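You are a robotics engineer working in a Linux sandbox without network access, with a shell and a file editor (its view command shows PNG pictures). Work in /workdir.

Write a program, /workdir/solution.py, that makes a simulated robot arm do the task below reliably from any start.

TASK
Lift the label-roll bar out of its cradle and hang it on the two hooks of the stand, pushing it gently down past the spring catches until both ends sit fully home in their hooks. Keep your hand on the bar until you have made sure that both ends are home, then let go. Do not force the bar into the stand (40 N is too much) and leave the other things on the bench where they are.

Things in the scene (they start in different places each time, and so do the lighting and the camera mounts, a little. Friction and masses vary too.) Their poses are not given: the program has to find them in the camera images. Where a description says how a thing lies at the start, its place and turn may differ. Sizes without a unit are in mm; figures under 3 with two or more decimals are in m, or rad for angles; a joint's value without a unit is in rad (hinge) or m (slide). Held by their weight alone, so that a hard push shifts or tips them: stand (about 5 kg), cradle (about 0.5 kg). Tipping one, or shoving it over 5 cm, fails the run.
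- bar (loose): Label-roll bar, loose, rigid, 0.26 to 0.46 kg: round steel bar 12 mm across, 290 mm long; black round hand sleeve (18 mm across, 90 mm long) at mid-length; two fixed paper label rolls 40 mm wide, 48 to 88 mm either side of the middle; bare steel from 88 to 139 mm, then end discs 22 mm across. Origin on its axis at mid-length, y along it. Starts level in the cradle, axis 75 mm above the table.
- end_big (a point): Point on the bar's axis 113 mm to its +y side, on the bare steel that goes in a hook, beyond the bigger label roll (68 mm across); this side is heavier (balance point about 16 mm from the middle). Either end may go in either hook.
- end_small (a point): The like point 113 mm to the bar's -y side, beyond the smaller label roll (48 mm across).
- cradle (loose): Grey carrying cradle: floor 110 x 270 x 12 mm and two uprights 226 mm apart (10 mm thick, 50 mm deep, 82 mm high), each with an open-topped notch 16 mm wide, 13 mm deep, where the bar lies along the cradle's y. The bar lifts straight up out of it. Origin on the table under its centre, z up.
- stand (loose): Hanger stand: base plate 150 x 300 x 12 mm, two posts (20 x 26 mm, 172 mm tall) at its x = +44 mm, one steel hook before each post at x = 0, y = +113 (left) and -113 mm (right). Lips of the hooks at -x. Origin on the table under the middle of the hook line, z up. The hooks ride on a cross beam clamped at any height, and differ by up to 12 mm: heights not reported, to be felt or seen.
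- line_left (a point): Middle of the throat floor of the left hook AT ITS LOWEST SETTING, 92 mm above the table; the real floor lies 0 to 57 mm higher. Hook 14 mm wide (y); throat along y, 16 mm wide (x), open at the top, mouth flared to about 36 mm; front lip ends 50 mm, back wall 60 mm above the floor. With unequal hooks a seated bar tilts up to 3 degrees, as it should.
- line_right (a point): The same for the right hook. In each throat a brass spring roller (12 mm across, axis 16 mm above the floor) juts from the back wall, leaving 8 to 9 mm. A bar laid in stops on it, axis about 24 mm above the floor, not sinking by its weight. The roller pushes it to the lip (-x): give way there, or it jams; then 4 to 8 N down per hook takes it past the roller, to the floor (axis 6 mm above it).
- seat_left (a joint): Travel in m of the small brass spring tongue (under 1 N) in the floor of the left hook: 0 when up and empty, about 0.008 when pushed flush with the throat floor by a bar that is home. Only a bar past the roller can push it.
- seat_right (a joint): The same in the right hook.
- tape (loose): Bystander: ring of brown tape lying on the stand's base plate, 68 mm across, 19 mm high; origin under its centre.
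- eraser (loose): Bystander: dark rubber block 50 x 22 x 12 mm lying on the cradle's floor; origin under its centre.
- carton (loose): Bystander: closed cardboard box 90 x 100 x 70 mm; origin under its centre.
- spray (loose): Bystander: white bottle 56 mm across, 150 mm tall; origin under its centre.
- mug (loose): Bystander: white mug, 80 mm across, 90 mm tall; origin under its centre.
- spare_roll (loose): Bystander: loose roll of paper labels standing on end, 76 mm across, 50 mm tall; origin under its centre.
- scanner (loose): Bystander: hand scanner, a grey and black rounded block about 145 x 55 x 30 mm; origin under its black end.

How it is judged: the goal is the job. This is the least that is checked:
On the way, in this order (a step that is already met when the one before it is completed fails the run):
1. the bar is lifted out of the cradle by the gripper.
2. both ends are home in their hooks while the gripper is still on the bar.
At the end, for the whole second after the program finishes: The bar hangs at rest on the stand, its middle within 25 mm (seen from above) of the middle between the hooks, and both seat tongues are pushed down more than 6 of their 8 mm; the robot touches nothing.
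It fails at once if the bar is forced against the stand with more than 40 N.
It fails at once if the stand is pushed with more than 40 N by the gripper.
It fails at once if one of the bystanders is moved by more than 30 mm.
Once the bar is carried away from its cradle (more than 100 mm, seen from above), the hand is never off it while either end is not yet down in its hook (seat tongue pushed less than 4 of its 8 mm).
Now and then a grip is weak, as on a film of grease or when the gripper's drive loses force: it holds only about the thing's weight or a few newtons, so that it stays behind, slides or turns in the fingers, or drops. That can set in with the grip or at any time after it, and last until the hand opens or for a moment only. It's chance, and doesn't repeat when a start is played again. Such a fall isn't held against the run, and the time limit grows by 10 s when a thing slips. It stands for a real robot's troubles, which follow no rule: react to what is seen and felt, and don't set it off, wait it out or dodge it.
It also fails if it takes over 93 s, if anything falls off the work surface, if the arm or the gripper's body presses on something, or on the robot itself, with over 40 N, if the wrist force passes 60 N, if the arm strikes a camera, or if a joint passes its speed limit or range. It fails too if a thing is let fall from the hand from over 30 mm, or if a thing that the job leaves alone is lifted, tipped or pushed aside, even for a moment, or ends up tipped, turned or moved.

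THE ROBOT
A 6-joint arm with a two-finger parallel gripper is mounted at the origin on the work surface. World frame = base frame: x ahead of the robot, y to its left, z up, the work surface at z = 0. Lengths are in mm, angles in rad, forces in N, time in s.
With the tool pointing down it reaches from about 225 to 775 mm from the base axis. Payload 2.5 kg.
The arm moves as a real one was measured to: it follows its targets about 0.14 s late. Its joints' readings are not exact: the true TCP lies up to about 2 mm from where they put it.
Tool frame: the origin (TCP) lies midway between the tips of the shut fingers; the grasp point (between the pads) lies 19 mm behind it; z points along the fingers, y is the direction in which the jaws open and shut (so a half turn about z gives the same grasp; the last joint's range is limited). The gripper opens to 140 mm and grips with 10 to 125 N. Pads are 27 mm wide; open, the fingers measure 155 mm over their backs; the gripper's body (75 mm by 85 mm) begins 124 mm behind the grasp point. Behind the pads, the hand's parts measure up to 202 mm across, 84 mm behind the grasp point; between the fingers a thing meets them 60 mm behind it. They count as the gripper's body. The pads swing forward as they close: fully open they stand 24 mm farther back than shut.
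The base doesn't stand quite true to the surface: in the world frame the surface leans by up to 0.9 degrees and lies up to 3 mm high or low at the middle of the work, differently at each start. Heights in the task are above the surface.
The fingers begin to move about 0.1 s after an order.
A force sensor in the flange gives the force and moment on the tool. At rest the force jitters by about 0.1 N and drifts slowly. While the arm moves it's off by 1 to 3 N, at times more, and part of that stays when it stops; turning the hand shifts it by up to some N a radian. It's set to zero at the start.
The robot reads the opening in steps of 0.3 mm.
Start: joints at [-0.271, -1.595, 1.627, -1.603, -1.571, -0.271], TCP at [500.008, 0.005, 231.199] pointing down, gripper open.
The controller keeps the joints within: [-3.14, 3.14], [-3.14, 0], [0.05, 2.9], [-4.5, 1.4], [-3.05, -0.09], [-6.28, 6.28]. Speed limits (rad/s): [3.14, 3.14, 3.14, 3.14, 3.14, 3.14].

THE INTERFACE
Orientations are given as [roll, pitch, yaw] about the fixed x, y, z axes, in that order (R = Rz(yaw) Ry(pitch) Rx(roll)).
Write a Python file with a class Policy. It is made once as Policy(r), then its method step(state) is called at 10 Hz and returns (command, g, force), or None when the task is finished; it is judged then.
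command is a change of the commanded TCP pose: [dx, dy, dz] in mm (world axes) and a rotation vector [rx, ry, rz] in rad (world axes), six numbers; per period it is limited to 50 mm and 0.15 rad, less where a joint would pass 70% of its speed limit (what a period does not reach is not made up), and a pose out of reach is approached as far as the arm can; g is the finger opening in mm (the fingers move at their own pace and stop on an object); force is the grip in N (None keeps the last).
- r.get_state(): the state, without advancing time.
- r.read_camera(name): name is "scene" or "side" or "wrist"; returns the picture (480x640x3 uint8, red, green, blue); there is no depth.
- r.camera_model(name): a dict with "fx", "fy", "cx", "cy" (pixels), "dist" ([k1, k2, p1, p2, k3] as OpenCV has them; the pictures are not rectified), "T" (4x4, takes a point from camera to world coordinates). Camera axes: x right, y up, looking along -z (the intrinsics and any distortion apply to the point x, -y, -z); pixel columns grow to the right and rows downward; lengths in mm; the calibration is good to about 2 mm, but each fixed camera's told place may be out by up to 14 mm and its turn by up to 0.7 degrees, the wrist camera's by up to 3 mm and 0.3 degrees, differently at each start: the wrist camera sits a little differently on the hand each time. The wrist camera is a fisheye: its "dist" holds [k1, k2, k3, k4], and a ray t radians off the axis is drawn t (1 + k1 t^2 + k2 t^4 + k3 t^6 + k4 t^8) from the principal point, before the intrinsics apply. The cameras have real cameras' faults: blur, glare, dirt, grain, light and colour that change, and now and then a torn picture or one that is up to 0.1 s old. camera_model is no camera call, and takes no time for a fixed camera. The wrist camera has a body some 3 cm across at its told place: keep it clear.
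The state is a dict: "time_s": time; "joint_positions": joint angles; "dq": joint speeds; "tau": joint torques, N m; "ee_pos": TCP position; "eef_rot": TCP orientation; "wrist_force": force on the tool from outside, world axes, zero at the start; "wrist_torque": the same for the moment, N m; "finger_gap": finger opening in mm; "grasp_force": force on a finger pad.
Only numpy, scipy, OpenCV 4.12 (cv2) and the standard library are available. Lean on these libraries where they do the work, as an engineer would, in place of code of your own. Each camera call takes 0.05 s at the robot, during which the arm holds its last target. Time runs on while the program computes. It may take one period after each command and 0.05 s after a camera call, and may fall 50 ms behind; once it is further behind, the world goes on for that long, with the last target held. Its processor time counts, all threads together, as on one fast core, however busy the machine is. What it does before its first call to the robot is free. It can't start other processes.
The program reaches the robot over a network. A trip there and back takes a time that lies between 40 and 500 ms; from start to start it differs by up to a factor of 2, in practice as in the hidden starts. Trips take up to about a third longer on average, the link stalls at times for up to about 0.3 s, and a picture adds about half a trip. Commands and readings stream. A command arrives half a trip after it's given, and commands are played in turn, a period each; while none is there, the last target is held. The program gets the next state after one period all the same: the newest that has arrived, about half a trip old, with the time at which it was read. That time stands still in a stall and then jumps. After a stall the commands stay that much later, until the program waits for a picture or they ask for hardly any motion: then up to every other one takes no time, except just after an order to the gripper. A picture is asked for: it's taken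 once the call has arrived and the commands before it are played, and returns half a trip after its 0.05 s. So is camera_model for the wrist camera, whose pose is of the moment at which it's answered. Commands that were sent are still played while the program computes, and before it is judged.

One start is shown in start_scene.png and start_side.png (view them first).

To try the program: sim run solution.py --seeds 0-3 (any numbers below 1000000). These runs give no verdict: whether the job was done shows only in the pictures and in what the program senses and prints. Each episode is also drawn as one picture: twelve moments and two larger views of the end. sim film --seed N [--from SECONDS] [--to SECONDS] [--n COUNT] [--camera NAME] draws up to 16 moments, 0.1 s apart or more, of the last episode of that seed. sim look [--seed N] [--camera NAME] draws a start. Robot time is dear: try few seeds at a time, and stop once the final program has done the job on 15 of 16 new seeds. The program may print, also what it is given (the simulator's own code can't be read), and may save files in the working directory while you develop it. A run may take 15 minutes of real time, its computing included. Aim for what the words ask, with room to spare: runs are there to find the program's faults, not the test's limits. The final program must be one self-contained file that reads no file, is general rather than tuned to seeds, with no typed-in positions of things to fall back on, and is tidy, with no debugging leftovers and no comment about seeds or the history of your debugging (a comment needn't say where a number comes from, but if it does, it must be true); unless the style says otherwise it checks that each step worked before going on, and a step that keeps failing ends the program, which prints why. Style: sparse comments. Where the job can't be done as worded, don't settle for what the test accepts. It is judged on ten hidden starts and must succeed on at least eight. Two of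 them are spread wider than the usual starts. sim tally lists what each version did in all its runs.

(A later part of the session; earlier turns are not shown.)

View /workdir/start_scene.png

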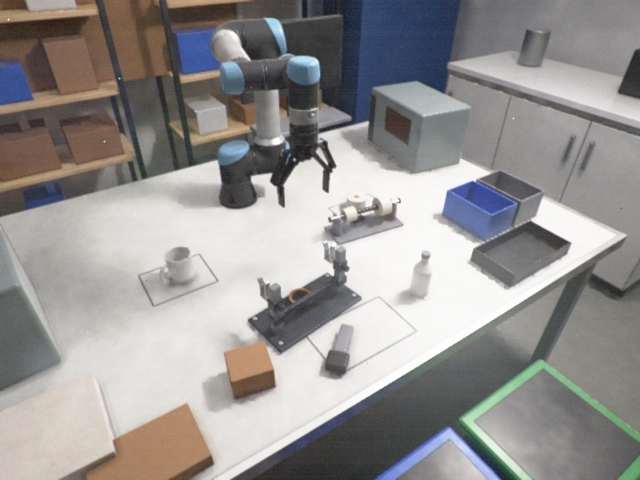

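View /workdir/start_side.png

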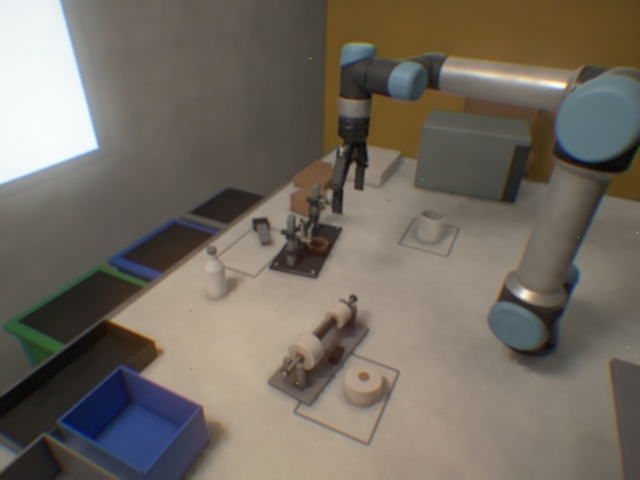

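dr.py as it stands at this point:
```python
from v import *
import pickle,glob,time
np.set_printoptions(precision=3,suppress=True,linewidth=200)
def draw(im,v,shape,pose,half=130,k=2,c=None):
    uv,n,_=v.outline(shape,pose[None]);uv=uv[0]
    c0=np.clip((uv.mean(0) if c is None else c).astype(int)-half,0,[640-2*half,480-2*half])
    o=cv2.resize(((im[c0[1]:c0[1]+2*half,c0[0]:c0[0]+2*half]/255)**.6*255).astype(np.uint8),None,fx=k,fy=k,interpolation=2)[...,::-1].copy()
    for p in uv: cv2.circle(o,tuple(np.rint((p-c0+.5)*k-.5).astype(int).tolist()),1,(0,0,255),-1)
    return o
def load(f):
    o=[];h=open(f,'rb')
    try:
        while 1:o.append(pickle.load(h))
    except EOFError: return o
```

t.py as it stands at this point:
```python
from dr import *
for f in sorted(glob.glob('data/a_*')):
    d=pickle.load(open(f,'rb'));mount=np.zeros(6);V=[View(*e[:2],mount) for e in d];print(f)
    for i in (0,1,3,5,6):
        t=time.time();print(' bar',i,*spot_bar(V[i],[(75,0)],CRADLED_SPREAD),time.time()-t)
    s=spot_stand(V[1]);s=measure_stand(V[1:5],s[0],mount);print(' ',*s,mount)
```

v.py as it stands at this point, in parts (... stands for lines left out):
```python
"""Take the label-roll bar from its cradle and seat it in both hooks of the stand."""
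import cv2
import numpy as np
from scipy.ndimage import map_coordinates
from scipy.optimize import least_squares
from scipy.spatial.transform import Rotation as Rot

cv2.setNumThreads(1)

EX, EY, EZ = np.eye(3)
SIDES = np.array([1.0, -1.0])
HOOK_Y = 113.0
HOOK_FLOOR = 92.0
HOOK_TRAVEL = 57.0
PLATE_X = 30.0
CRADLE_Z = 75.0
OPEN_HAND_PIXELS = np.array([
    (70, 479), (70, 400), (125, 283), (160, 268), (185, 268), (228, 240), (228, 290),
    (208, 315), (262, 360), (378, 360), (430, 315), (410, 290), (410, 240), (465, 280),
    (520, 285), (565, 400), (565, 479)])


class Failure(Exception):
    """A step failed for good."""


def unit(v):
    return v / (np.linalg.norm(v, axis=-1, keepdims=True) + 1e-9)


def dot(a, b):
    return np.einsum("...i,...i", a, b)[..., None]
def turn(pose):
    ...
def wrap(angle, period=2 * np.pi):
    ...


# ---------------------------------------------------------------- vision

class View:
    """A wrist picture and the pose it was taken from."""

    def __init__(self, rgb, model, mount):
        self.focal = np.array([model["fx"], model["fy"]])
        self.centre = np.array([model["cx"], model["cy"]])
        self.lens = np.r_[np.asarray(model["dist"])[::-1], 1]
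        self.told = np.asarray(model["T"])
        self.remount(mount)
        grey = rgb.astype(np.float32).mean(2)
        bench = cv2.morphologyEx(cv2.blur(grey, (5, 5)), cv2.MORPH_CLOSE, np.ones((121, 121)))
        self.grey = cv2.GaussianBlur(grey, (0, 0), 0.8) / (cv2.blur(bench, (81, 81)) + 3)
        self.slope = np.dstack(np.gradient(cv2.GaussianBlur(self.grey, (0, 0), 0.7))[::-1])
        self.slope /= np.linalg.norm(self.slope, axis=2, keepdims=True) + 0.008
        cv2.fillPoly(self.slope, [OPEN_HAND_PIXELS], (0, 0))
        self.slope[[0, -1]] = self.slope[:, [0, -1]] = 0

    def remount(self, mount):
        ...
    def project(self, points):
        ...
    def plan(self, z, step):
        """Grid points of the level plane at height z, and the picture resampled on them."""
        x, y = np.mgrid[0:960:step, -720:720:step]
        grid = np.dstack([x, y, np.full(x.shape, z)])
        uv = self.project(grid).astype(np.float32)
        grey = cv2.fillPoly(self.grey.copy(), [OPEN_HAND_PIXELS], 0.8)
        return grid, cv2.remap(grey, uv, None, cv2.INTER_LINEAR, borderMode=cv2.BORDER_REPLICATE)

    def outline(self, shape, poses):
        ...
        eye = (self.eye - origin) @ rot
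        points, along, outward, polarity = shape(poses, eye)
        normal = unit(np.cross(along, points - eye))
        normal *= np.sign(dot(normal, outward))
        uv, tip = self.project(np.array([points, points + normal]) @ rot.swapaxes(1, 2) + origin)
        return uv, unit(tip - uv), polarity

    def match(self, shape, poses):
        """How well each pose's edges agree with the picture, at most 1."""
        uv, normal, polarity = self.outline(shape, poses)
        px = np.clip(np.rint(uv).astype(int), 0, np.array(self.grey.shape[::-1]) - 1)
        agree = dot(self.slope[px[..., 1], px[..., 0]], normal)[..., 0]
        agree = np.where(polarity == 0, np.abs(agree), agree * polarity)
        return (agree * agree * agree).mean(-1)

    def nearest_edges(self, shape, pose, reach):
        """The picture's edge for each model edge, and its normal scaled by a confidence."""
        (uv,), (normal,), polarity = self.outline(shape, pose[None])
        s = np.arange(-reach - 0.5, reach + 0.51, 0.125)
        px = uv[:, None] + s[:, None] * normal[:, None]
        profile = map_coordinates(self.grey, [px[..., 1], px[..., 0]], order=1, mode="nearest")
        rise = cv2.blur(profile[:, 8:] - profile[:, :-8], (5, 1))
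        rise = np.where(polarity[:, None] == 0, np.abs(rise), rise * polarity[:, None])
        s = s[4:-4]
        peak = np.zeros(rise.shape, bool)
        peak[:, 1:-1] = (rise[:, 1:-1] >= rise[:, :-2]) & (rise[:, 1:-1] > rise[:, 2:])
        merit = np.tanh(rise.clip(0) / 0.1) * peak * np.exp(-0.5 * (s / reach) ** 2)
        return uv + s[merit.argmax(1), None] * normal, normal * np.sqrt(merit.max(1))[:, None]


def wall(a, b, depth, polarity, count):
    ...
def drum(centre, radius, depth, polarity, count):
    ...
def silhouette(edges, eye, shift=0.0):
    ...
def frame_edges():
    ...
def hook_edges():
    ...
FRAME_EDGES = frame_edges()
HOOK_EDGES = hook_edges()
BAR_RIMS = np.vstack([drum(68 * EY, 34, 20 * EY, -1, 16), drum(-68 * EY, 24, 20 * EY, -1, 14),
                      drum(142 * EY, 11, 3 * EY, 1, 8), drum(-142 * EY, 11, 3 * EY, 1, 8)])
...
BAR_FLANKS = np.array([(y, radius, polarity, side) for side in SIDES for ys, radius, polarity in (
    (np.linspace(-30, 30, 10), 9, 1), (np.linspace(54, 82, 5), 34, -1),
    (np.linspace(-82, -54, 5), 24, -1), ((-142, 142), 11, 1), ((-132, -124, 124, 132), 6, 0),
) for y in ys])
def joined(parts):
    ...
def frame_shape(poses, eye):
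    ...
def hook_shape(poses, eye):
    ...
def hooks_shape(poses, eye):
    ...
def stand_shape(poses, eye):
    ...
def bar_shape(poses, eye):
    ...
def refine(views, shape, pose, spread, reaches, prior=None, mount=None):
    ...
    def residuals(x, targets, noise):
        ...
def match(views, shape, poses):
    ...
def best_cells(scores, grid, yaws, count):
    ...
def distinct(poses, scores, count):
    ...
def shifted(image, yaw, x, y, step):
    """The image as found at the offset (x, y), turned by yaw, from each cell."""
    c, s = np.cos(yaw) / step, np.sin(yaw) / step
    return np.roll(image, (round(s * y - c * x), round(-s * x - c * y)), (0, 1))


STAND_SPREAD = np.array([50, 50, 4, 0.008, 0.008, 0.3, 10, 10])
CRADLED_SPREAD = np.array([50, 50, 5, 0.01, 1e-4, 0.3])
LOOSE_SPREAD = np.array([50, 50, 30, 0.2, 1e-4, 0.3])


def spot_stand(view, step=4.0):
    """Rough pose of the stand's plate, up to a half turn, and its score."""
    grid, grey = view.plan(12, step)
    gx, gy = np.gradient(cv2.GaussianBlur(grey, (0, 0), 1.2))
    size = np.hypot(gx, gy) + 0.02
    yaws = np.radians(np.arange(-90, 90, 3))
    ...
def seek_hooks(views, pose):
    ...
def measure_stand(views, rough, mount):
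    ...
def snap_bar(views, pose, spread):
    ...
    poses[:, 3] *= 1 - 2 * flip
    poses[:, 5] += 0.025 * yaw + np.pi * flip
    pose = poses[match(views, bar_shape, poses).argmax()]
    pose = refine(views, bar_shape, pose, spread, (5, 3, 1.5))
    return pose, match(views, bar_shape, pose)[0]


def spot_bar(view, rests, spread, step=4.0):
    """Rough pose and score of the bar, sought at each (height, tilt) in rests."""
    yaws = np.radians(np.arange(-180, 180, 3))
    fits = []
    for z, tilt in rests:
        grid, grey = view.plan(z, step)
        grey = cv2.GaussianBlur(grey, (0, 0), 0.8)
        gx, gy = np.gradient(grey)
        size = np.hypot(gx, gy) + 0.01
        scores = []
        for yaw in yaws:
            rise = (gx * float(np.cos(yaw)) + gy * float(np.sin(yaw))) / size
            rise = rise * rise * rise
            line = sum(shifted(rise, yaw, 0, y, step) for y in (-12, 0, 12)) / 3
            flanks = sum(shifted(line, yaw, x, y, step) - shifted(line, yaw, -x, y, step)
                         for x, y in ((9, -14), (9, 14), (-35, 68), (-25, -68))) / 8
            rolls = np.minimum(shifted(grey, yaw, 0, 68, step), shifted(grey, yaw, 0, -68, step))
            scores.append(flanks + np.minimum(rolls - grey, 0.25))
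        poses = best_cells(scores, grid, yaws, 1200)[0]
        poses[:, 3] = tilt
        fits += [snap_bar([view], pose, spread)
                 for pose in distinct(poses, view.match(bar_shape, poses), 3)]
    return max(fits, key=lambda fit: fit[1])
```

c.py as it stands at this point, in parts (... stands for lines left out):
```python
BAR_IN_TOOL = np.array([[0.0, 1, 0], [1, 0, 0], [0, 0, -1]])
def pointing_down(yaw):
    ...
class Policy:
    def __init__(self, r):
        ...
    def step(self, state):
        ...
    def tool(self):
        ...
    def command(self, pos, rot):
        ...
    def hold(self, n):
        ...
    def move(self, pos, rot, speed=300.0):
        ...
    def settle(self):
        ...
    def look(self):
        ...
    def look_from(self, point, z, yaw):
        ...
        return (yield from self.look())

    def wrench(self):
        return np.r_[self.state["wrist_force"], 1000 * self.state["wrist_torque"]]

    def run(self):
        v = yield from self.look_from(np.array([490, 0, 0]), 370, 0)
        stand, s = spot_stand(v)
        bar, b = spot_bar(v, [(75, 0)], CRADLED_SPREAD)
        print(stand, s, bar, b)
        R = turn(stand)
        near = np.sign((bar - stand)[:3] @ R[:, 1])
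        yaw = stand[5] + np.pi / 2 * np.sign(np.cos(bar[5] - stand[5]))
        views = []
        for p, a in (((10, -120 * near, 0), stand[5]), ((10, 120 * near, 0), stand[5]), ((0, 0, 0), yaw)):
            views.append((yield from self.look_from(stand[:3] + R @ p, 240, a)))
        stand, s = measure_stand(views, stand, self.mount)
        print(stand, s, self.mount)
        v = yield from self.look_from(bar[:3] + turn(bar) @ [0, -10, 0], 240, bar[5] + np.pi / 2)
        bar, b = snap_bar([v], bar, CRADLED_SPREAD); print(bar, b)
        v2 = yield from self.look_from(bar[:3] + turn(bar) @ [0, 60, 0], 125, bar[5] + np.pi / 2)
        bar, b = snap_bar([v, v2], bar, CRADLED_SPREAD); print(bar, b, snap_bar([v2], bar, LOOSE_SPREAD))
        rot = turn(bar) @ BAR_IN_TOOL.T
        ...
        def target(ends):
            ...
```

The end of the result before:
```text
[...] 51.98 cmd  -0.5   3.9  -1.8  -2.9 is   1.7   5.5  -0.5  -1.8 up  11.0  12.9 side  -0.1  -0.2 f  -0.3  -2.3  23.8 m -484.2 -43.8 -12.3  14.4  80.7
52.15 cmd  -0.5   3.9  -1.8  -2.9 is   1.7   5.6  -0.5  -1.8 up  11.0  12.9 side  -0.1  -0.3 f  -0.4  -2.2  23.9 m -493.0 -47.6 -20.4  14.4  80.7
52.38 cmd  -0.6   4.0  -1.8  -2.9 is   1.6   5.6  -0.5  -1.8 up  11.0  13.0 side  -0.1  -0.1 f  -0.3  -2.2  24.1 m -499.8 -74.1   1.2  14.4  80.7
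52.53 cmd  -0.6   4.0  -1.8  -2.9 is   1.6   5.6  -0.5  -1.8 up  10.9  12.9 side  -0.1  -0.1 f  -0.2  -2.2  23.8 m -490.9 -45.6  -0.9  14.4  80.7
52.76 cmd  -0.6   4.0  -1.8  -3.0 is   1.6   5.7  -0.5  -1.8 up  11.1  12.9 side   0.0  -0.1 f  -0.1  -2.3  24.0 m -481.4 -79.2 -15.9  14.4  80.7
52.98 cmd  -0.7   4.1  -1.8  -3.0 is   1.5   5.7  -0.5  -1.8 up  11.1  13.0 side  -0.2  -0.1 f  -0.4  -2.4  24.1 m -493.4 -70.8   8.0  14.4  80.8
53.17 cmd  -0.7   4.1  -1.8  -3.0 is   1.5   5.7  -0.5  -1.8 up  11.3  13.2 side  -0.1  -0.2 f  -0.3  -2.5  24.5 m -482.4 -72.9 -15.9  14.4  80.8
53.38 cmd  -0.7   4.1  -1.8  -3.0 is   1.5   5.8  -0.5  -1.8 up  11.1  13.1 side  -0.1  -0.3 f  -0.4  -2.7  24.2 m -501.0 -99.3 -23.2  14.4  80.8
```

```bash
cd /workdir; cat > t.py <<'E'
from dr import *
d=load('data/v_77974.pkl');print(len(d))
im=[e[0][...,::-1] for e in d[5:11]]
cv2.imwrite('m.png',np.vstack([np.hstack(im[:3]),np.hstack(im[3:])]))
for s,p,o in load('data/s_77974.pkl')[150:262:2]: print('%.2f'%s['time_s'],s['ee_pos'].round(1),o,round(s['finger_gap'],1),round(s['grasp_force'],1),s['wrist_force'].round(1),s['wrist_torque'].round(2))
E
python3 t.py
```

View /workdir/m.png

View /workdir/pics/film_6_4.png

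```text
11
19.07 [ 506.6 -149.9   55.2] 0 14.4 78.3 [ 6.8 -1.4  3.5] [-0.01 -0.31 -0.  ]
19.27 [ 506.6 -149.9   55.2] 0 14.4 78.3 [ 6.9 -1.8  3.5] [ 0.01 -0.29  0.01]
19.85 [ 506.6 -149.9   55.2] 0 14.4 78.3 [ 7.  -1.7  3.3] [ 0.02 -0.29  0.01]
20.07 [ 506.2 -149.7   55.6] 0 14.4 77.9 [ 6.6 -1.9 -3.6] [-0.07 -0.17  0.03]
20.26 [ 506.1 -149.7   61.1] 0 14.4 77.9 [ 6.7 -1.3 -3.3] [-0.07 -0.19  0.08]
20.44 [ 506.1 -149.7   69.7] 0 14.4 77.9 [ 7.1 -1.1 -3.5] [-0.04 -0.22  0.04]
20.65 [ 506.2 -149.7   77.8] 0 14.4 77.9 [ 6.4 -1.4 -3.2] [-0.06 -0.18  0.04]
20.85 [ 506.1 -149.7   79.6] 0 14.4 77.9 [ 6.3 -1.6 -3.3] [-0.07 -0.18  0.07]
21.43 [ 506.1 -149.7   79.7] 0 14.4 77.9 [ 6.1 -1.6 -3.3] [-0.05 -0.18  0.05]
21.63 [ 506.  -149.6   81.8] 0 14.4 77.9 [ 6.5 -1.6 -4.6] [-0.07 -0.2   0.05]
21.86 [ 506.1 -149.7  108.6] 0 14.4 77.9 [ 5.5 -0.6 -5.2] [-0.07 -0.18  0.05]
22.01 [ 506.5 -149.9  142. ] 0 14.4 78.0 [ 7.1 -0.6 -2.9] [-0.06 -0.2   0.07]
22.25 [ 506.7 -150.   197.8] 0 14.4 78.0 [ 7.  -0.4 -3.2] [-0.06 -0.21  0.06]
22.46 [ 506.4 -149.7  223. ] 0 14.4 78.0 [ 6.3 -1.1 -2.6] [-0.13 -0.19  0.05]
22.64 [ 506.3 -143.6  226.2] 0 14.4 78.0 [ 6.6 -2.3 -3.4] [-0.21 -0.18  0.06]
22.83 [ 506.8 -122.3  226.4] 0 14.4 77.9 [ 5.6 -3.3 -3.3] [-0.22 -0.19  0.06]
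23.06 [508.  -78.2 226.4] 0 14.4 77.9 [ 6.  -2.5 -3.3] [-0.18 -0.2   0.05]
23.24 [509.  -33.3 226.5] 0 14.4 77.9 [ 6.2  1.7 -2.9] [ 0.44 -0.22  0.05]
23.46 [510.2  17.5 226.5] 0 14.4 77.9 [ 6.  -2.4 -3.4] [-0.12 -0.18  0.05]
23.65 [511.4  72.7 226.5] 0 14.4 77.9 [ 5.8 -2.1 -3.6] [-0.03 -0.18  0.06]
23.86 [512.4 128.6 226.5] 0 14.4 77.9 [ 6.7 -1.8 -3.4] [ 0.04 -0.18  0.06]
24.05 [513.1 170.  226.5] 0 14.4 77.9 [ 7.1 -0.7 -2.7] [ 0.06 -0.15  0.06]
24.22 [513.4 194.8 226.4] 0 14.4 77.9 [ 5.9 -0.9 -3.5] [ 0.11 -0.17  0.07]
24.46 [513.7 209.1 225.2] 0 14.4 77.9 [ 6.  -1.5 -2.9] [ 0.05 -0.17  0.06]
24.62 [513.7 210.1 213.2] 0 14.4 77.9 [ 5.8 -1.1 -2.8] [-0.   -0.18  0.07]
24.86 [512.9 210.2 187.3] 0 14.4 77.9 [ 5.4 -1.8 -3.1] [-0.03 -0.17  0.07]
25.02 [512.8 210.2 182. ] 0 14.4 77.9 [ 5.8 -1.9 -3.2] [-0.03 -0.17  0.05]
25.64 [512.9 210.3 181.4] 0 14.4 78.0 [ 5.8 -1.6 -2.9] [-0.03 -0.17  0.06]
25.88 [512.9 210.3 181.4] 0 14.4 78.0 [ 5.4 -1.6 -3. ] [-0.02 -0.15  0.07]
26.07 [512.9 210.3 181.4] 0 14.4 78.0 [ 5.5 -1.5 -3. ] [-0.02 -0.15  0.05]
26.27 [512.9 210.3 181.4] 0 14.4 78.0 [ 5.8 -1.6 -2.8] [-0.03 -0.17  0.06]
26.48 [512.9 210.3 180.1] 0 14.4 78.0 [ 5.2 -1.5 -3. ] [-0.03 -0.16  0.05]
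26.63 [512.8 210.3 178.3] 0 14.4 78.0 [ 5.6 -1.6 -2.9] [-0.02 -0.17  0.07]
26.88 [512.8 210.3 175.3] 0 14.4 78.0 [ 5.3 -1.5 -2.6] [-0.02 -0.16  0.06]
27.04 [512.8 210.3 173.4] 0 14.4 78.0 [ 5.5 -1.5 -2.9] [-0.02 -0.17  0.05]
27.27 [512.7 210.3 170.7] 0 14.4 78.0 [ 5.9 -1.5 -2.5] [-0.03 -0.17  0.05]
27.46 [512.7 210.3 168.5] 0 14.4 78.0 [ 5.7 -1.7 -2.7] [-0.03 -0.16  0.06]
27.66 [512.6 210.3 166.1] 0 14.4 78.0 [ 5.4 -1.9 -2.5] [-0.03 -0.17  0.06]
27.87 [512.6 210.3 163.6] 0 14.4 78.0 [ 5.6 -1.9 -2.5] [-0.04 -0.17  0.06]
28.06 [512.6 210.3 161.3] 0 14.4 78.0 [ 5.4 -1.6 -3.1] [-0.02 -0.18  0.07]
28.25 [512.5 210.3 159.1] 0 14.4 78.0 [ 5.8 -2.  -3.3] [-0.04 -0.17  0.06]
28.46 [512.5 210.4 156.6] 0 14.4 78.0 [ 5.9 -2.  -2.8] [-0.05 -0.18  0.05]
28.67 [512.4 210.4 154.2] 0 14.4 78.0 [ 5.4 -2.1 -2.5] [-0.03 -0.16  0.05]
28.85 [512.4 210.4 152.3] 0 14.4 78.0 [ 5.7 -2.  -3.3] [-0.04 -0.18  0.05]
29.07 [512.4 210.4 150.2] 0 14.4 78.0 [ 5.8 -1.4 -2.9] [-0.02 -0.17  0.06]
29.27 [512.3 210.4 148.7] 0 14.4 78.0 [ 5.6 -1.7 -3.2] [-0.02 -0.18  0.07]
29.47 [512.3 210.4 147.3] 0 14.4 78.0 [ 5.8 -1.6 -3.1] [-0.02 -0.16  0.06]
29.68 [512.3 210.4 145.9] 0 14.4 78.0 [ 5.5 -1.9 -3.3] [-0.04 -0.15  0.05]
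29.87 [512.3 210.4 144.8] 0 14.4 77.9 [ 5.7 -1.7 -2.8] [-0.04 -0.17  0.06]
30.07 [512.3 210.4 143.8] 0 14.4 77.9 [ 5.8 -1.8 -3.2] [-0.04 -0.19  0.07]
30.27 [512.3 210.4 143. ] 0 14.4 78.0 [ 6.1 -1.6 -3. ] [-0.04 -0.2   0.02]
30.45 [512.2 210.4 142.2] 0 14.4 78.0 [ 6.  -1.5 -3.5] [-0.02 -0.2   0.03]
30.63 [512.2 210.4 141.6] 0 14.4 78.0 [ 5.8 -1.2 -3.1] [-0.02 -0.19  0.06]
30.88 [512.2 210.4 140.8] 0 14.4 78.0 [ 5.9 -1.3 -3.3] [-0.01 -0.2   0.03]
31.07 [512.2 210.4 140.3] 0 14.4 78.0 [ 5.6 -1.4 -3.4] [-0.03 -0.19  0.05]
31.25 [512.2 210.4 139.9] 0 14.4 78.0 [ 6.  -1.8 -3.2] [-0.03 -0.2   0.06]
```

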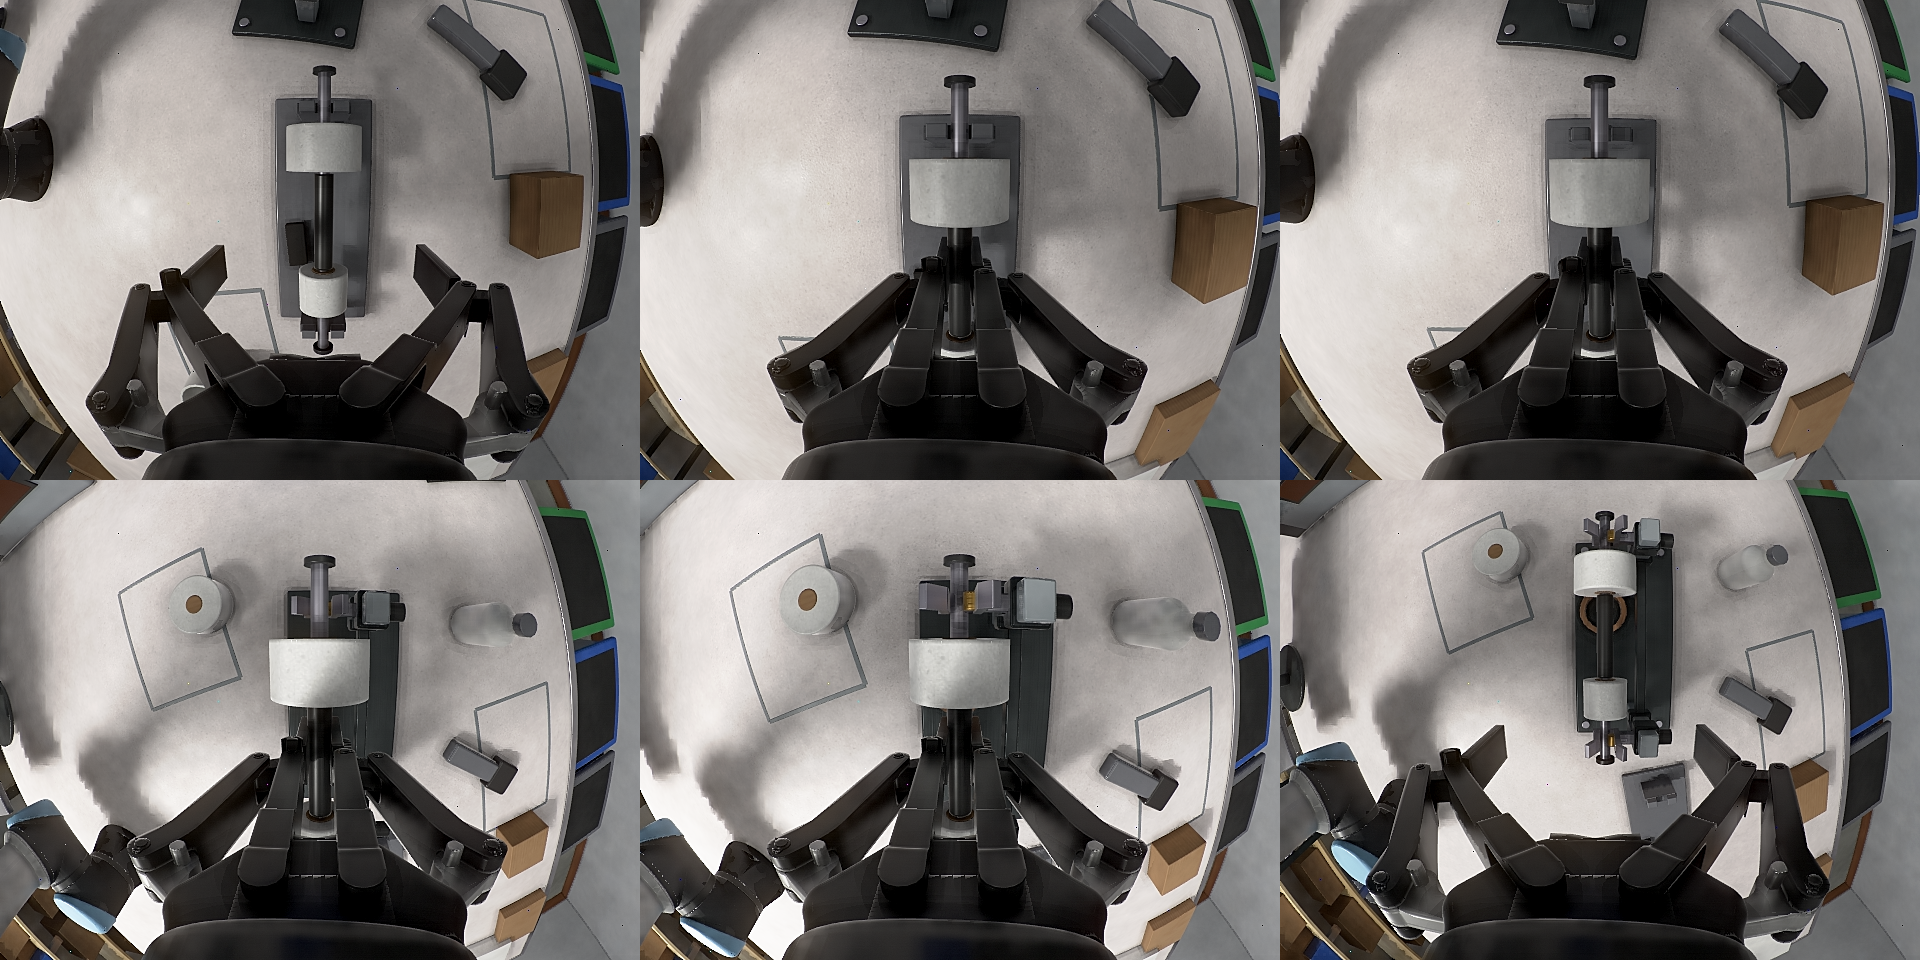

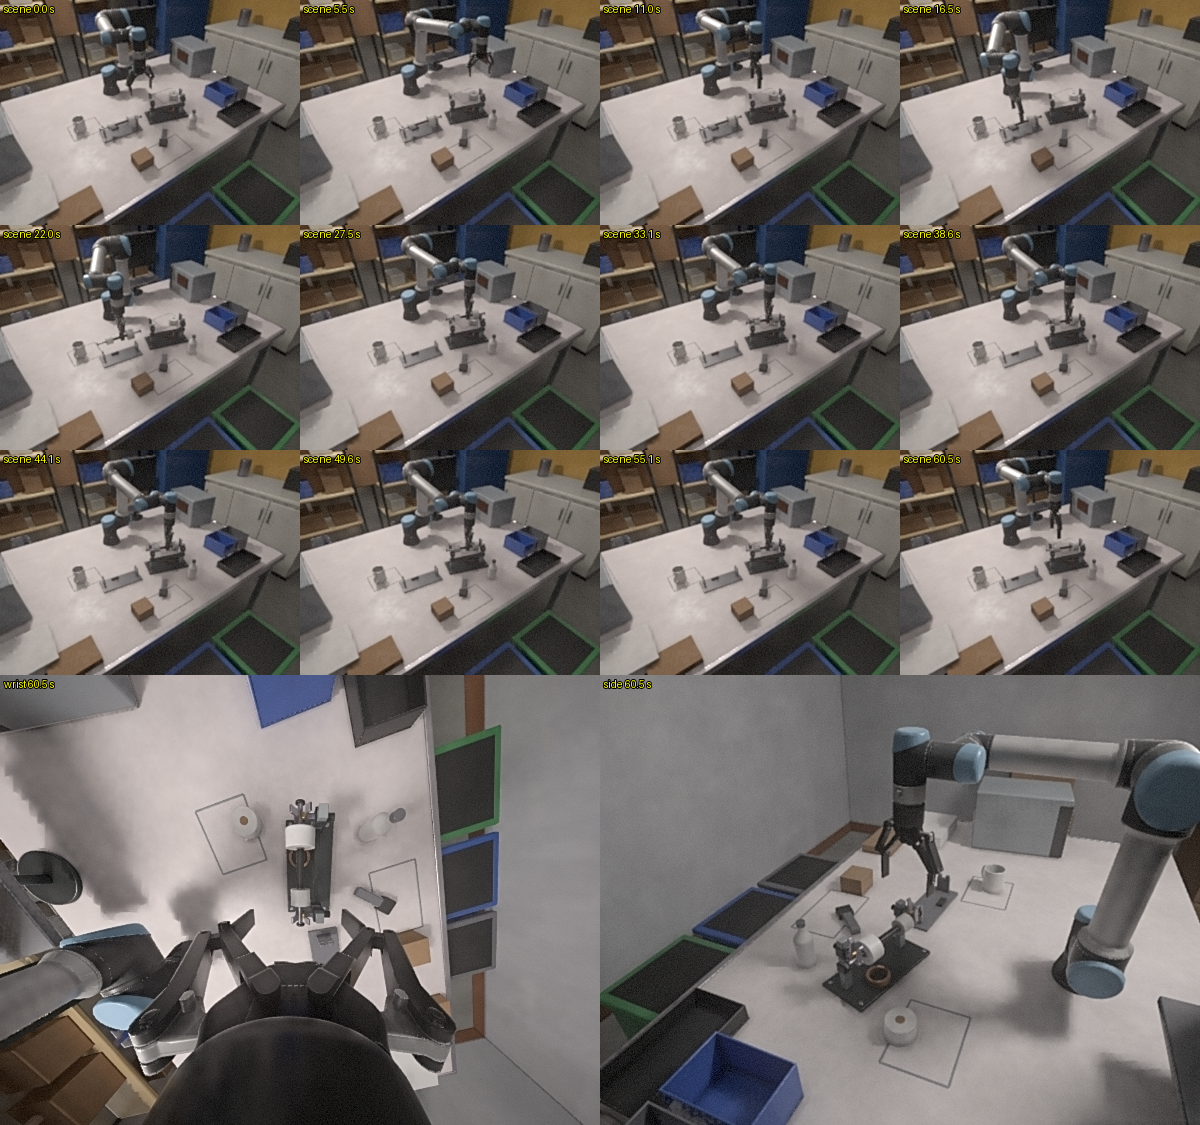

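```bash
cd /workdir; python3 - <<'E'
s=open('v.py').read()
a=s.index('"""Take');b=s.index('import cv2')
s='''"""Take the label-roll bar from its cradle and seat it in both hooks of the stand.

The stand and the bar are found by fitting their outlines to wrist pictures. Each end of the
bar is then pressed home under its own force control. Units: mm, rad, N.
"""
from collections import deque

'''+s[b:]
s=s.replace('''CRADLE_Z = 75.0
''','''CRADLE_Z = 75.0
HOME = 6.0
SLEEVE = 18.0
''')
s=s.replace('''(565, 479)])
''','''(565, 479)])
SHUT_HAND_PIXELS = np.array([
    (120, 479), (120, 360), (255, 266), (275, 255), (294, 232), (308, 232), (308, 355),
    (332, 355), (332, 232), (344, 232), (365, 262), (385, 266), (520, 360), (520, 479)])
''')
s=s.replace('''def unit(v)''','''class Lost(Exception):
    """The bar is not in the hand and has to be picked up anew."""


def unit(v)''')
s=s.replace("model, mount):\n        self.focal","model, mount, hand_pixels):\n        self.hand_pixels = hand_pixels\n        self.focal")
s=s.replace("self.slope, [OPEN_HAND_PIXELS]","self.slope, [hand_pixels]").replace("copy(), [OPEN_HAND_PIXELS]","copy(), [self.hand_pixels]")
s=s.replace('''    def match(self, shape''','''    def slope_at(self, uv):
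        px = np.clip(np.rint(uv).astype(int), 0, np.array(self.grey.shape[::-1]) - 1)
        return self.slope[px[..., 1], px[..., 0]]

    def match(self, shape''')
s=s.replace('''        px = np.clip(np.rint(uv).astype(int), 0, np.array(self.grey.shape[::-1]) - 1)
        agree = dot(self.slope[px[..., 1], px[..., 0]], normal)''','''        agree = dot(self.slope_at(uv), normal)''')
s=s.replace('''        merit = np.tanh''','''        peak &= self.slope_at(uv).any(1, keepdims=True)
        merit = np.tanh''')
s=s.replace('''def spot_bar''','''def bar_in_hand(holds, pos, rot):
    """Bar poses for holds [grip's offset from the middle, depth behind the TCP, tilt]."""
    offset, depth, tilt = np.atleast_2d(holds).T[..., None]
    axes = Rot.from_matrix(rot @ BAR_IN_TOOL) * Rot.from_rotvec(tilt * EX)
    return np.c_[pos - depth * rot[:, 2] - offset * axes.apply(EY), axes.as_euler("xyz")]


def measure_hold(view, holds, pos, rot):
    """How the bar sits in the fingers, fitted from the best of some guesses, and its score."""
    poses = bar_in_hand(holds, pos, rot)
    parts = np.array_split(poses, len(poses) // 200 + 1)
    pose = poses[np.concatenate([view.match(bar_shape, part) for part in parts]).argmax()]
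    pose = refine([view], bar_shape, pose, HELD_SPREAD, (4, 2, 1.5))
    middle, axis = (pose[:3] - pos) @ rot, turn(pose)[:, 1] @ rot
    offset = -middle[0] / axis[0]
    hold = np.array([offset, -middle[2] - offset * axis[2], -np.arcsin(axis[2])])
    return hold, match([view], bar_shape, pose)[0]


def spot_bar''')
s=s.replace("LOOSE_SPREAD = np.array([50, 50, 30, 0.2, 1e-4, 0.3])","""LOOSE_SPREAD = np.array([50, 50, 30, 0.2, 1e-4, 0.3])
HELD_SPREAD = np.array([10, 10, 10, 0.03, 1e-4, 0.02])
BAR_IN_TOOL = np.array([[0.0, 1, 0], [1, 0, 0], [0, 0, -1]])""")
open('v.py','w').write(s)
E
cat > c.py <<'E'


# ---------------------------------------------------------------- motion

FLANGE_TO_TCP = 244.0
WIDE_OPEN = 140.0


class Arm:
    """Motion and sensing; the generators yield one command per period."""

    def __init__(self, r):
        self.r = r
        self.state = r.get_state()
        self.fresh = True
        self.pos, self.rot = self.tool()
        self.opening, self.grip = WIDE_OPEN, 80.0
        self.carrying = False
        self.zero = np.zeros(6)
        self.mount = np.zeros(6)
        self.camera = r.camera_model("wrist")
        told = np.asarray(self.camera["T"])
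        self.cam_rot = self.rot.T @ told[:3, :3]
        self.cam_pos = self.rot.T @ (told[:3, 3] - self.pos)

    def tool(self):
        rot = Rot.from_euler("xyz", self.state["eef_rot"]).as_matrix()
        return np.array(self.state["ee_pos"]), rot

    def wrench(self):
        torque = 1000 * np.asarray(self.state["wrist_torque"])
        return np.r_[self.state["wrist_force"], torque] - self.zero

    def command(self, pos, rot):
        if self.carrying and self.state["finger_gap"] < SLEEVE / 3:
            raise Lost("the bar slipped out of the fingers")
        change = np.r_[pos - self.pos, Rot.from_matrix(rot @ self.rot.T).as_rotvec()]
        self.pos, self.rot = pos, rot
        return change, self.opening, self.grip

    def wait(self, periods):
        for _ in range(periods):
            yield self.command(self.pos, self.rot)

    def move(self, pos, rot=None, speed=330.0):
        start, start_rot = self.pos, self.rot
        spin = np.zeros(3) if rot is None else Rot.from_matrix(rot @ start_rot.T).as_rotvec()
        if abs(spin[2]) > 1 and abs(self.state["joint_positions"][5] - spin[2]) > 4.8:
            spin -= 2 * np.pi * unit(spin)  # The long way round spares the last joint's range.
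        way = np.linalg.norm(pos - start)
        periods = int(max(15.7 * way / speed, 11.5 * np.linalg.norm(spin), 0.7 * way ** 0.5)) + 1
        for u in (1 - np.cos(np.linspace(0, np.pi, periods + 1)[1:])) / 2:
            yield self.command(start + u * (pos - start),
                               Rot.from_rotvec(u * spin).as_matrix() @ start_rot)

    def rise(self, z):
        yield from self.move(np.r_[self.pos[:2], max(z, self.pos[2])])

    def settle(self):
        yield from self.wait(2)
        for _ in range(15):
            yield from self.wait(1)
            still = np.abs(self.state["dq"]).max() < 0.012
            if still and np.linalg.norm(self.tool()[0] - self.pos) < 4:
                return
        self.pos, self.rot = self.tool()  # The target was not reached: go on from here.

    def tare(self):
        readings = []
        for _ in range(3):
            yield from self.wait(1)
            readings.append(self.wrench())
        self.zero += np.mean(readings, 0)

    def look(self):
        yield from self.settle()
        rgb = self.r.read_camera("wrist")
        self.state = self.r.get_state()
        pos, rot = self.tool()
        model = {**self.camera, "T": np.c_[rot @ self.cam_rot, pos + rot @ self.cam_pos]}
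        return View(rgb, model, self.mount, SHUT_HAND_PIXELS if self.carrying else OPEN_HAND_PIXELS)

    def look_from(self, point, z, yaw):
        """Take a picture with the camera over a point, or as near to it as the arm reaches."""
        rot = Rot.from_euler("xyz", [np.pi, 0, yaw]).as_matrix()
        place = point[:2] - (rot @ self.cam_pos)[:2]
        place = unit(place) * np.clip(np.linalg.norm(place), 270, 745)
        yield from self.move(np.r_[place, z], rot)
        return (yield from self.look())


# ---------------------------------------------------------------- the job

SURVEY_POINTS = np.array([(490, 0), (470, 220), (470, -220), (640, 0), (360, 0)], float)
SURVEY_Z = 370.0
LOOK_Z = 235.0
GRASP = np.array([14.0, 21.0, 0.0])  # Near the balance point.
NARROW = 42.0
ENTRY_X = -1.2
HOVER = 72.0
PUSH = 12.0  # Per end; more than a roller can bear.
END_STIFFNESS = 5.0
ALL_HOLDS = np.mgrid[-10:36:2.5, 0:81:5, -0.45:0.46:0.05].reshape(3, -1).T


def beyond(value, band):
    return value - np.clip(value, -band, band)


class Policy(Arm):
    def __init__(self, r):
        super().__init__(r)
        self.stand = None
        self.hold = GRASP
        self.job = self.run()

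    def step(self, state):
        self.fresh = state["time_s"] > self.state["time_s"]
        self.state = state
        try:
            return next(self.job, None)
        except Failure as why:
            print(f"Stopped: {why}.")
            return None

    def run(self):
        rough_stand, bar = yield from self.survey()
        yield from self.study_stand(rough_stand, bar)
        for attempt in range(5):
            try:
                if attempt:
                    bar = yield from self.search()
                bar = yield from self.study_bar(bar, LOOSE_SPREAD if attempt else CRADLED_SPREAD)
                yield from self.grasp(bar)
                if not self.in_hooks(bar, 40):
                    yield from self.lift()
                    yield from self.carry()
                yield from self.seat()
                yield from self.let_go()
                yield from self.inspect()
                print("Done: the bar hangs with both ends home.")
                return
            except Lost as why:
                print(f"At {self.state['time_s']:.1f} s {why}.")
                yield from self.let_go()
        raise Failure("the bar could not be hung in five attempts")

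    # An "ends" array holds the bar's left and right end in the stand's frame,
    # with z counted from the floor of each end's hook.

    def ends_of(self, bar):
        axes = turn(self.stand)
        half = HOOK_Y * turn(bar)[:, 1] @ axes
        ends = (bar - self.stand[:6])[:3] @ axes + np.outer(SIDES, half * np.sign(half[1]))
        return ends - np.outer(self.stand[6:], EZ)

    def held_ends(self, pos, rot):
        return self.ends_of(bar_in_hand(self.hold, pos, rot)[0])

    def bar_at(self, ends):
        left, right = (ends + np.outer(self.stand[6:], EZ)) @ turn(self.stand).T
        axis = unit(left - right) * np.sign((left - right) @ self.rot[:, 0])
        return np.r_[self.stand[:3] + (left + right) / 2,
                     np.arcsin(axis[2]), 0, np.arctan2(-axis[0], axis[1])]

    def hand_for(self, bar):
        offset, depth, tilt = self.hold
        rot = turn(bar) @ Rot.from_rotvec(-tilt * EX).as_matrix() @ BAR_IN_TOOL.T
        return bar[:3] + offset * turn(bar)[:, 1] + depth * rot[:, 2], rot

    def over_hooks(self, height):
        return self.bar_at(np.array([[ENTRY_X, s * HOOK_Y, height] for s in SIDES]))

    def in_hooks(self, bar, height):
        x, y, z = self.ends_of(bar).T
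        return np.abs(x).max() < 10 and abs(y.mean()) < 22 and -10 < z.min() and z.max() < height

    def end_forces(self):
        """Force on each end of the held bar, in the stand's frame."""
        force, moment = self.wrench().reshape(2, 3)
        middle = bar_in_hand(self.hold, self.pos, self.rot)[0, :3]
        moment = moment - np.cross(middle - self.pos + FLANGE_TO_TCP * self.rot[:, 2], force)
        force, moment = np.array([force, moment]) @ turn(self.stand)
        return (force + np.outer(SIDES, np.cross(moment, EY)) / HOOK_Y) / 2

    def survey(self):
        stand, stand_score, bar, bar_score = None, 0, None, 0
        for point in SURVEY_POINTS:
            view = yield from self.look_from(point, SURVEY_Z, 0)
            if stand_score < 0.4:
                stand, stand_score = spot_stand(view)
            if bar_score < 0.36:
                bar, bar_score = spot_bar(view, [(CRADLE_Z, 0)], CRADLED_SPREAD)
            if stand_score >= 0.4 and bar_score >= 0.36:
                return stand, bar
        raise Failure(f"the {'stand' if stand_score < 0.4 else 'bar'} was not found")

    def study_stand(self, rough, bar):
        axes = turn(rough)
        near = np.sign((bar - rough)[:3] @ axes[:, 1])
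        quarter = np.pi / 2 * np.sign(np.cos(bar[5] - rough[5]))
        for x in (10, 35, -15):
            views = []
            for y, yaw in ((-120 * near, 0), (120 * near, 0), (0, quarter)):
                point = rough[:3] + axes @ [x, y, 0]
                views.append((yield from self.look_from(point, LOOK_Z, rough[5] + yaw)))
            self.mount[:] = 0
            for view in views:
                view.remount(self.mount)
            self.stand, score = measure_stand(views, rough, self.mount)
            if score > 0.45 and abs(self.stand[6] - self.stand[7]) < 16:
                return
        raise Failure("the hooks could not be made out")

    def study_bar(self, bar, spread):
        """Measure the bar from above until two pictures agree on where it lies."""
        before = None
        for y in (0, 75) * 3:
            point = bar[:3] + y * turn(bar)[:, 1]
            view = yield from self.look_from(point, LOOK_Z, bar[5] + np.pi / 2)
            seen, score = snap_bar([view], bar, spread)
            if score < 0.4:
                seen, score = spot_bar(view, [bar[2:4]], spread)
            if score < 0.33:
                continue
            same = np.linalg.norm((seen - bar)[:3]) < 6 and abs(wrap(seen[5] - bar[5])) < 0.03
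            if before and same:
                return refine([before, view], bar_shape, seen, spread, (3, 1.5))
            before, bar = view, seen
        raise Lost("the bar could not be measured")

    def search(self):
        """Find a lost bar: in the cradle, across something, on the bench or in the hooks."""
        rests = [(CRADLE_Z, 0), (50, 0.07), (29, 0.07), self.over_hooks(24)[2:4]]
        here = (self.pos + 40 * self.rot[:, 0], np.arctan2(self.rot[1, 0], self.rot[0, 0]))
        for point, yaw in [here] + [(point, 0) for point in SURVEY_POINTS]:
            view = yield from self.look_from(point, SURVEY_Z - 40, yaw)
            bar, score = spot_bar(view, rests, LOOSE_SPREAD)
            if score > 0.34:
                return bar
        raise Failure("the bar was lost and not found again")

    def grasp(self, bar):
        self.hold = GRASP
        pos, rot = self.hand_for(bar)
        self.opening = NARROW
        yield from self.wait(3)
        yield from self.move(pos - 45 * rot[:, 2], rot)
        yield from self.move(pos, rot, 100)
        yield from self.settle()
        if np.linalg.norm(self.pos - pos) > 4:
            raise Failure("the hand cannot get to the bar")
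        yield from self.tare()
        self.opening = 0.0
        for _ in range(15):
            yield from self.wait(1)
            firm = self.state["grasp_force"] > 0.7 * self.grip
            if firm and SLEEVE / 2 < self.state["finger_gap"] < SLEEVE + 2:
                self.carrying = True
                return
        raise Lost("the fingers got no firm hold on the sleeve")

    def check_hold(self):
        """Look at the bar in the fingers; if it has slipped, update the hold and return True."""
        for _ in range(3):
            view = yield from self.look()
            hold, score = measure_hold(view, self.hold, *self.tool())
            if score < 0.2 or self.differs(hold):
                hold, score = max((hold, score), measure_hold(view, ALL_HOLDS, *self.tool()),
                                  key=lambda fit: fit[1])
            if score > 0.15:
                slipped = self.differs(hold)
                if slipped:
                    self.hold = hold
                return slipped
        raise Failure("the bar cannot be made out in the fingers")

    def differs(self, hold):
        return (np.abs(hold - self.hold) > [4, 5, 0.05]).any()

    def lift(self):
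        rest = self.pos
        yield from self.move(rest + 22 * EZ, speed=60)
        slipped = yield from self.check_hold()
        if slipped or self.state["grasp_force"] < self.grip / 2:
            while self.pos[2] > rest[2] and self.wrench()[2] < 5:
                yield self.command(self.pos - 0.8 * EZ, self.rot)
            yield from self.wait(2)
            raise Lost("the grip was weak, so the bar was put back")

    def carry(self):
        pos, rot = self.hand_for(self.over_hooks(115))
        yield from self.rise(pos[2])
        yield from self.move(pos, rot)
        yield from self.check_hold()
        yield from self.move(*self.hand_for(self.over_hooks(HOVER)))
        yield from self.settle()
        yield from self.tare()

    def press(self):
        """Lower each end, giving way sideways; True once both stand still under the push."""
        ends = self.held_ends(self.pos, self.rot)
        under_way = deque([np.zeros(2)], 4)
        firm = deque(maxlen=5)
        for _ in range(220):
            forces = self.end_forces()
            up = forces[:, 2]
            heights = self.held_ends(*self.tool())[:, 2]
            if heights.mean() < HOME - 6 and up.sum() < PUSH or heights.min() < HOME - 14:
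                return False
            if self.fresh:
                if up.min() > 0.8 * PUSH:
                    firm.append(heights)
                else:
                    firm.clear()
                if len(firm) == firm.maxlen and np.ptp(firm, axis=0).max() < 0.4:
                    return True
                # Steps not yet felt, because of the delay, count as force to come.
                down = 0.04 * (PUSH - up - END_STIFFNESS * sum(under_way))
                under_way.append(down)
                if np.abs(forces).max() < 1.5:
                    down = down + np.interp(ends[:, 2].min(), [27, 42], [0, 1.0])
                ends[:, 2] -= down
                ends[:, :2] += np.clip(beyond(forces[:, :2], 0.4) * [0.025, 0.015], -0.3, 0.3)
            yield self.command(*self.hand_for(self.bar_at(ends)))
        return False

    def regrip(self):
        """Open and shut the hand while one finger keeps the bar pinned to the hooks' lips."""
        ends = self.held_ends(self.pos, self.rot)
        ramp = np.arange(SLEEVE - 4, SLEEVE + 8, 0.6)
        for opening in np.r_[[0] * 10, ramp, [ramp[-1]] * 3, ramp[::-1], [0] * 4]:
            forces = self.end_forces()
            if self.fresh:
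                ends[:, 0] += np.clip(0.025 * (forces[:, 0].mean() + 4), -0.3, 0.3)
                ends[:, 2] += 0.02 * beyond(forces[:, 2], 3)
            self.opening = opening
            play = max(opening - SLEEVE, 0)
            yield self.command(*self.hand_for(self.bar_at(ends - play / 2 * EX)))

    def seat(self):
        for _ in range(4):
            if self.hand_for(self.over_hooks(0))[0][2] < 36:
                raise Failure("the bar sits so deep in the hand that the fingers would hit the tape")
            stopped = yield from self.press()
            slipped = yield from self.check_hold()
            bar = bar_in_hand(self.hold, *self.tool())[0]
            if stopped and self.in_hooks(bar, HOME + 7):
                yield from self.move(self.pos + 1.5 * EZ)
                return
            if slipped and not stopped:
                print("The bar slid in the fingers while it was pressed: gripping anew.")
                self.grip = 110.0
                yield from self.regrip()
            else:
                print("The bar is not home yet: easing off to press again.")
                yield from self.move(self.pos + 4 * EZ, speed=10)
                yield from self.settle()
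        raise Failure("the bar does not go home; the hand stays on it")

    def let_go(self):
        self.carrying = False
        self.opening = max(self.opening, NARROW)
        for _ in range(30):
            yield from self.wait(1)
            if self.state["finger_gap"] > NARROW - 5:
                break
        else:
            raise Failure("the fingers do not open")
        yield from self.rise(LOOK_Z)
        self.opening = WIDE_OPEN
        yield from self.wait(3)

    def inspect(self):
        home = self.over_hooks(HOME)
        for y in (20, 45, 0):
            point = home[:3] + y * turn(home)[:, 1]
            view = yield from self.look_from(point, LOOK_Z, home[5] + np.pi / 2)
            bar, score = snap_bar([view], self.over_hooks(HOME + 8), LOOSE_SPREAD)
            if score > 0.25 and self.in_hooks(bar, HOME + 9):
                return
        raise Lost("the released bar was not seen to be home")
E
cat >> dbg.py <<'E'
_P=[]
def _wrapf(n):
    f=globals()[n]
    def g(*a):
        o=f(*a)
        import sys
        if n!='snap_bar' or sys._getframe(1).f_code.co_name!='spot_bar':
            print('%.1f'%_S[-1]['time_s'],n,o[0],'%.2f'%o[1],*([_P[0].ends_of(o[0]).ravel().round(1)] if sys._getframe(1).f_code.co_name=='inspect' else [a[2]] if n=='measure_stand' else []))
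        return o
    globals()[n]=g
for _n in ('spot_bar','spot_stand','measure_stand','measure_hold','snap_bar'): _wrapf(_n)
_ef=Policy.end_forces
def _e(self):
    f=_ef(self);_P[:]=[self]
    LOG.append(('%.2f'%self.state['time_s'],'cmd',self.held_ends(self.pos,self.rot)[:,[2,0]].T,'is',self.held_ends(*self.tool())[:,[2,0]].T,'F',f.T,'g',self.opening,self.state['finger_gap'],self.state['grasp_force']))
    return f
Policy.end_forces=_e
_pr=Policy.press
def _p(self):
    o=yield from _pr(self)
    print('%.1f'%self.state['time_s'],'press',o,self.held_ends(*self.tool()).ravel().round(1));return o
Policy.press=_p
E
cat v.py c.py > solution.py; cat solution.py dbg.py > dev.py; sim run dev.py --seeds 5-8
```

```text
seed 5: ran (50.54 s, 2.33 s of it while the program computed)
  peaks (forces smoothed over 0.04 s; joint_speed as a share of its limit): {'wrist_N': 17.72, 'joint_speed': 0.48}
  printed:
    key 71430
    1.7 spot_stand [ 585.951 -210.908   -9.947    0.002   -0.002   -0.219] 0.78
    1.7 spot_bar [643.899 146.297  77.641  -0.002   0.      2.942] 0.32
    4.2 spot_bar [653.486 143.504  71.239   0.008   0.      6.09 ] 0.54
    12.8 measure_stand [ 585.897 -209.492   -5.268    0.018    0.008   -0.206  134.058  134.19 ] 0.63 [-1.598  1.73  -0.953 -0.001  0.003 -0.01 ]
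    15.8 snap_bar [652.947 145.486  73.672   0.011   0.      6.102] 0.75
    17.3 snap_bar [652.795 144.789  72.071   0.006   0.      6.103] 0.67
    21.8 measure_hold [14.835 21.332  0.004] 0.35
    25.2 measure_hold [15.097 17.718  0.02 ] 0.27
    44.1 press True [  -1.2  112.7    3.4   -2.4 -113.3    1.5]
    44.4 measure_hold [15.31  20.355 -0.021] 0.15
    44.4 measure_hold [14.868 16.332  0.018] 0.29
    47.7 snap_bar [ 584.556 -210.314  141.207    0.064    0.      -0.202] 0.33 [  -2.9  114.4   17.6   -1.8 -111.3    7. ]
    48.8 snap_bar [ 584.911 -212.135  131.547    0.014    0.      -0.207] 0.44 [  -1.4  112.7    2.3   -1.7 -113.3    3.1]
    Done: the bar hangs with both ends home.
seed 6: ran (51.79 s, 1.58 s of it while the program computed)
  peaks (forces smoothed over 0.04 s; joint_speed as a share of its limit): {'wrist_N': 18.69, 'joint_speed': 0.4}
  printed:
    key 74439
    1.7 spot_stand [465.446 300.159   3.003   0.009  -0.002  -0.211] 0.63
    1.7 spot_bar [ 547.816 -336.586   72.679    0.006    0.      -0.073] 0.56
    10.7 measure_stand [463.654 298.225   3.664   0.004   0.02   -0.203 135.88  145.016] 0.65 [-1.814 -0.496  0.824  0.002  0.004 -0.006]
    15.3 snap_bar [ 550.597 -336.134   76.128    0.006    0.      -0.066] 0.69
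    17.1 snap_bar [ 550.903 -336.432   75.045    0.001    0.      -0.067] 0.57
    22.1 measure_hold [15.048 21.682 -0.011] 0.29
    27.1 measure_hold [14.729 20.802  0.005] 0.31
    46.1 press True [  -0.6  113.1    1.8   -1.9 -112.7    3.2]
    46.4 measure_hold [14.692 21.131  0.005] 0.30
    49.9 snap_bar [464.353 295.556 154.39   -0.071  -0.     -0.202] 0.37 [  -1.8  110.9    6.4   -1.9 -114.5   14.2]
    Done: the bar hangs with both ends home.
seed 7: ran (52.84 s, 2.08 s of it while the program computed)
  peaks (forces smoothed over 0.04 s; joint_speed as a share of its limit): {'wrist_N': 20.25, 'joint_speed': 0.51}
  printed:
    key 66926
    1.8 spot_stand [ 395.88  -210.28    -6.387    0.003   -0.003   -0.384] 0.78
    1.8 spot_bar [621.312 214.314  76.615   0.008  -0.      0.122] 0.51
    10.1 measure_stand [ 399.4   -211.543   -2.667    0.019    0.003   -0.376  141.048  144.565] 0.69 [ 0.327 -0.529 -0.806  0.002  0.002 -0.006]
    14.3 snap_bar [621.109 212.295  78.775   0.011  -0.      0.132] 0.72
    15.9 snap_bar [621.362 212.037  77.559   0.011  -0.      0.131] 0.60
    21.0 measure_hold [15.059 21.426 -0.018] 0.18
    21.0 measure_hold [15.085 21.404 -0.018] 0.18
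    25.4 measure_hold [14.928 18.854  0.   ] 0.20
    25.4 measure_hold [14.953 18.146  0.006] 0.18
    44.2 press True [  -0.8  112.7    3.4   -2.4 -113.2    2.1]
    44.5 measure_hold [14.929 18.215  0.   ] 0.23
    47.9 snap_bar [ 396.46  -213.448  149.788    0.053    0.      -0.366] 0.42 [  -3.7  112.9   15.3   -1.4 -113.     4.1]
    49.4 snap_bar [ 396.583 -213.705  150.139    0.055   -0.      -0.369] 0.29 [  -3.1  112.7   15.9   -1.5 -113.1    4.1]
    50.9 snap_bar [ 396.893 -212.725  150.382    0.042    0.      -0.369] 0.33 [  -3.1  113.8   14.7   -1.6 -112.1    5.8]
    Done: the bar hangs with both ends home.
seed 8: ran (46.86 s, 1.61 s of it while the program computed)
  peaks (forces smoothed over 0.04 s; joint_speed as a share of its limit): {'wrist_N': 18.73, 'joint_speed': 0.38}
  printed:
    key 74796
    1.5 spot_stand [553.817 195.307  -2.938   0.001  -0.003   0.085] 0.74
    1.5 spot_bar [ 539.014 -227.482   74.682    0.001   -0.      -0.062] 0.52
    9.1 measure_stand [553.298 195.159  -1.481   0.005   0.011   0.099 139.911 128.734] 0.72 [ 0.438 -0.538 -0.504  0.003  0.001 -0.012]
    12.6 snap_bar [ 542.934 -228.234   74.565    0.011   -0.      -0.048] 0.72
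    14.1 snap_bar [ 543.203 -228.354   72.361    0.003   -0.      -0.048] 0.58
    18.8 measure_hold [15.355 21.984 -0.018] 0.21
    22.6 measure_hold [15.35  21.522 -0.013] 0.26
    41.5 press True [  -0.7  112.8    2.8   -2.2 -112.9    2. ]
    41.7 measure_hold [15.368 21.795 -0.021] 0.19
    41.7 measure_hold [15.251 21.011 -0.012] 0.30
    45.1 snap_bar [552.864 193.967 136.737   0.039   0.      0.096] 0.53 [  -1.8  112.5    2.2   -2.2 -113.4    5.6]
    Done: the bar hangs with both ends home.
seed 5 drawn, picture: /workdir/pics/film_10_5.png
seed 6 drawn, picture: /workdir/pics/film_10_6.png
seed 7 drawn, picture: /workdir/pics/film_10_7.png
seed 8 drawn, picture: /workdir/pics/film_10_8.png
4 run
```

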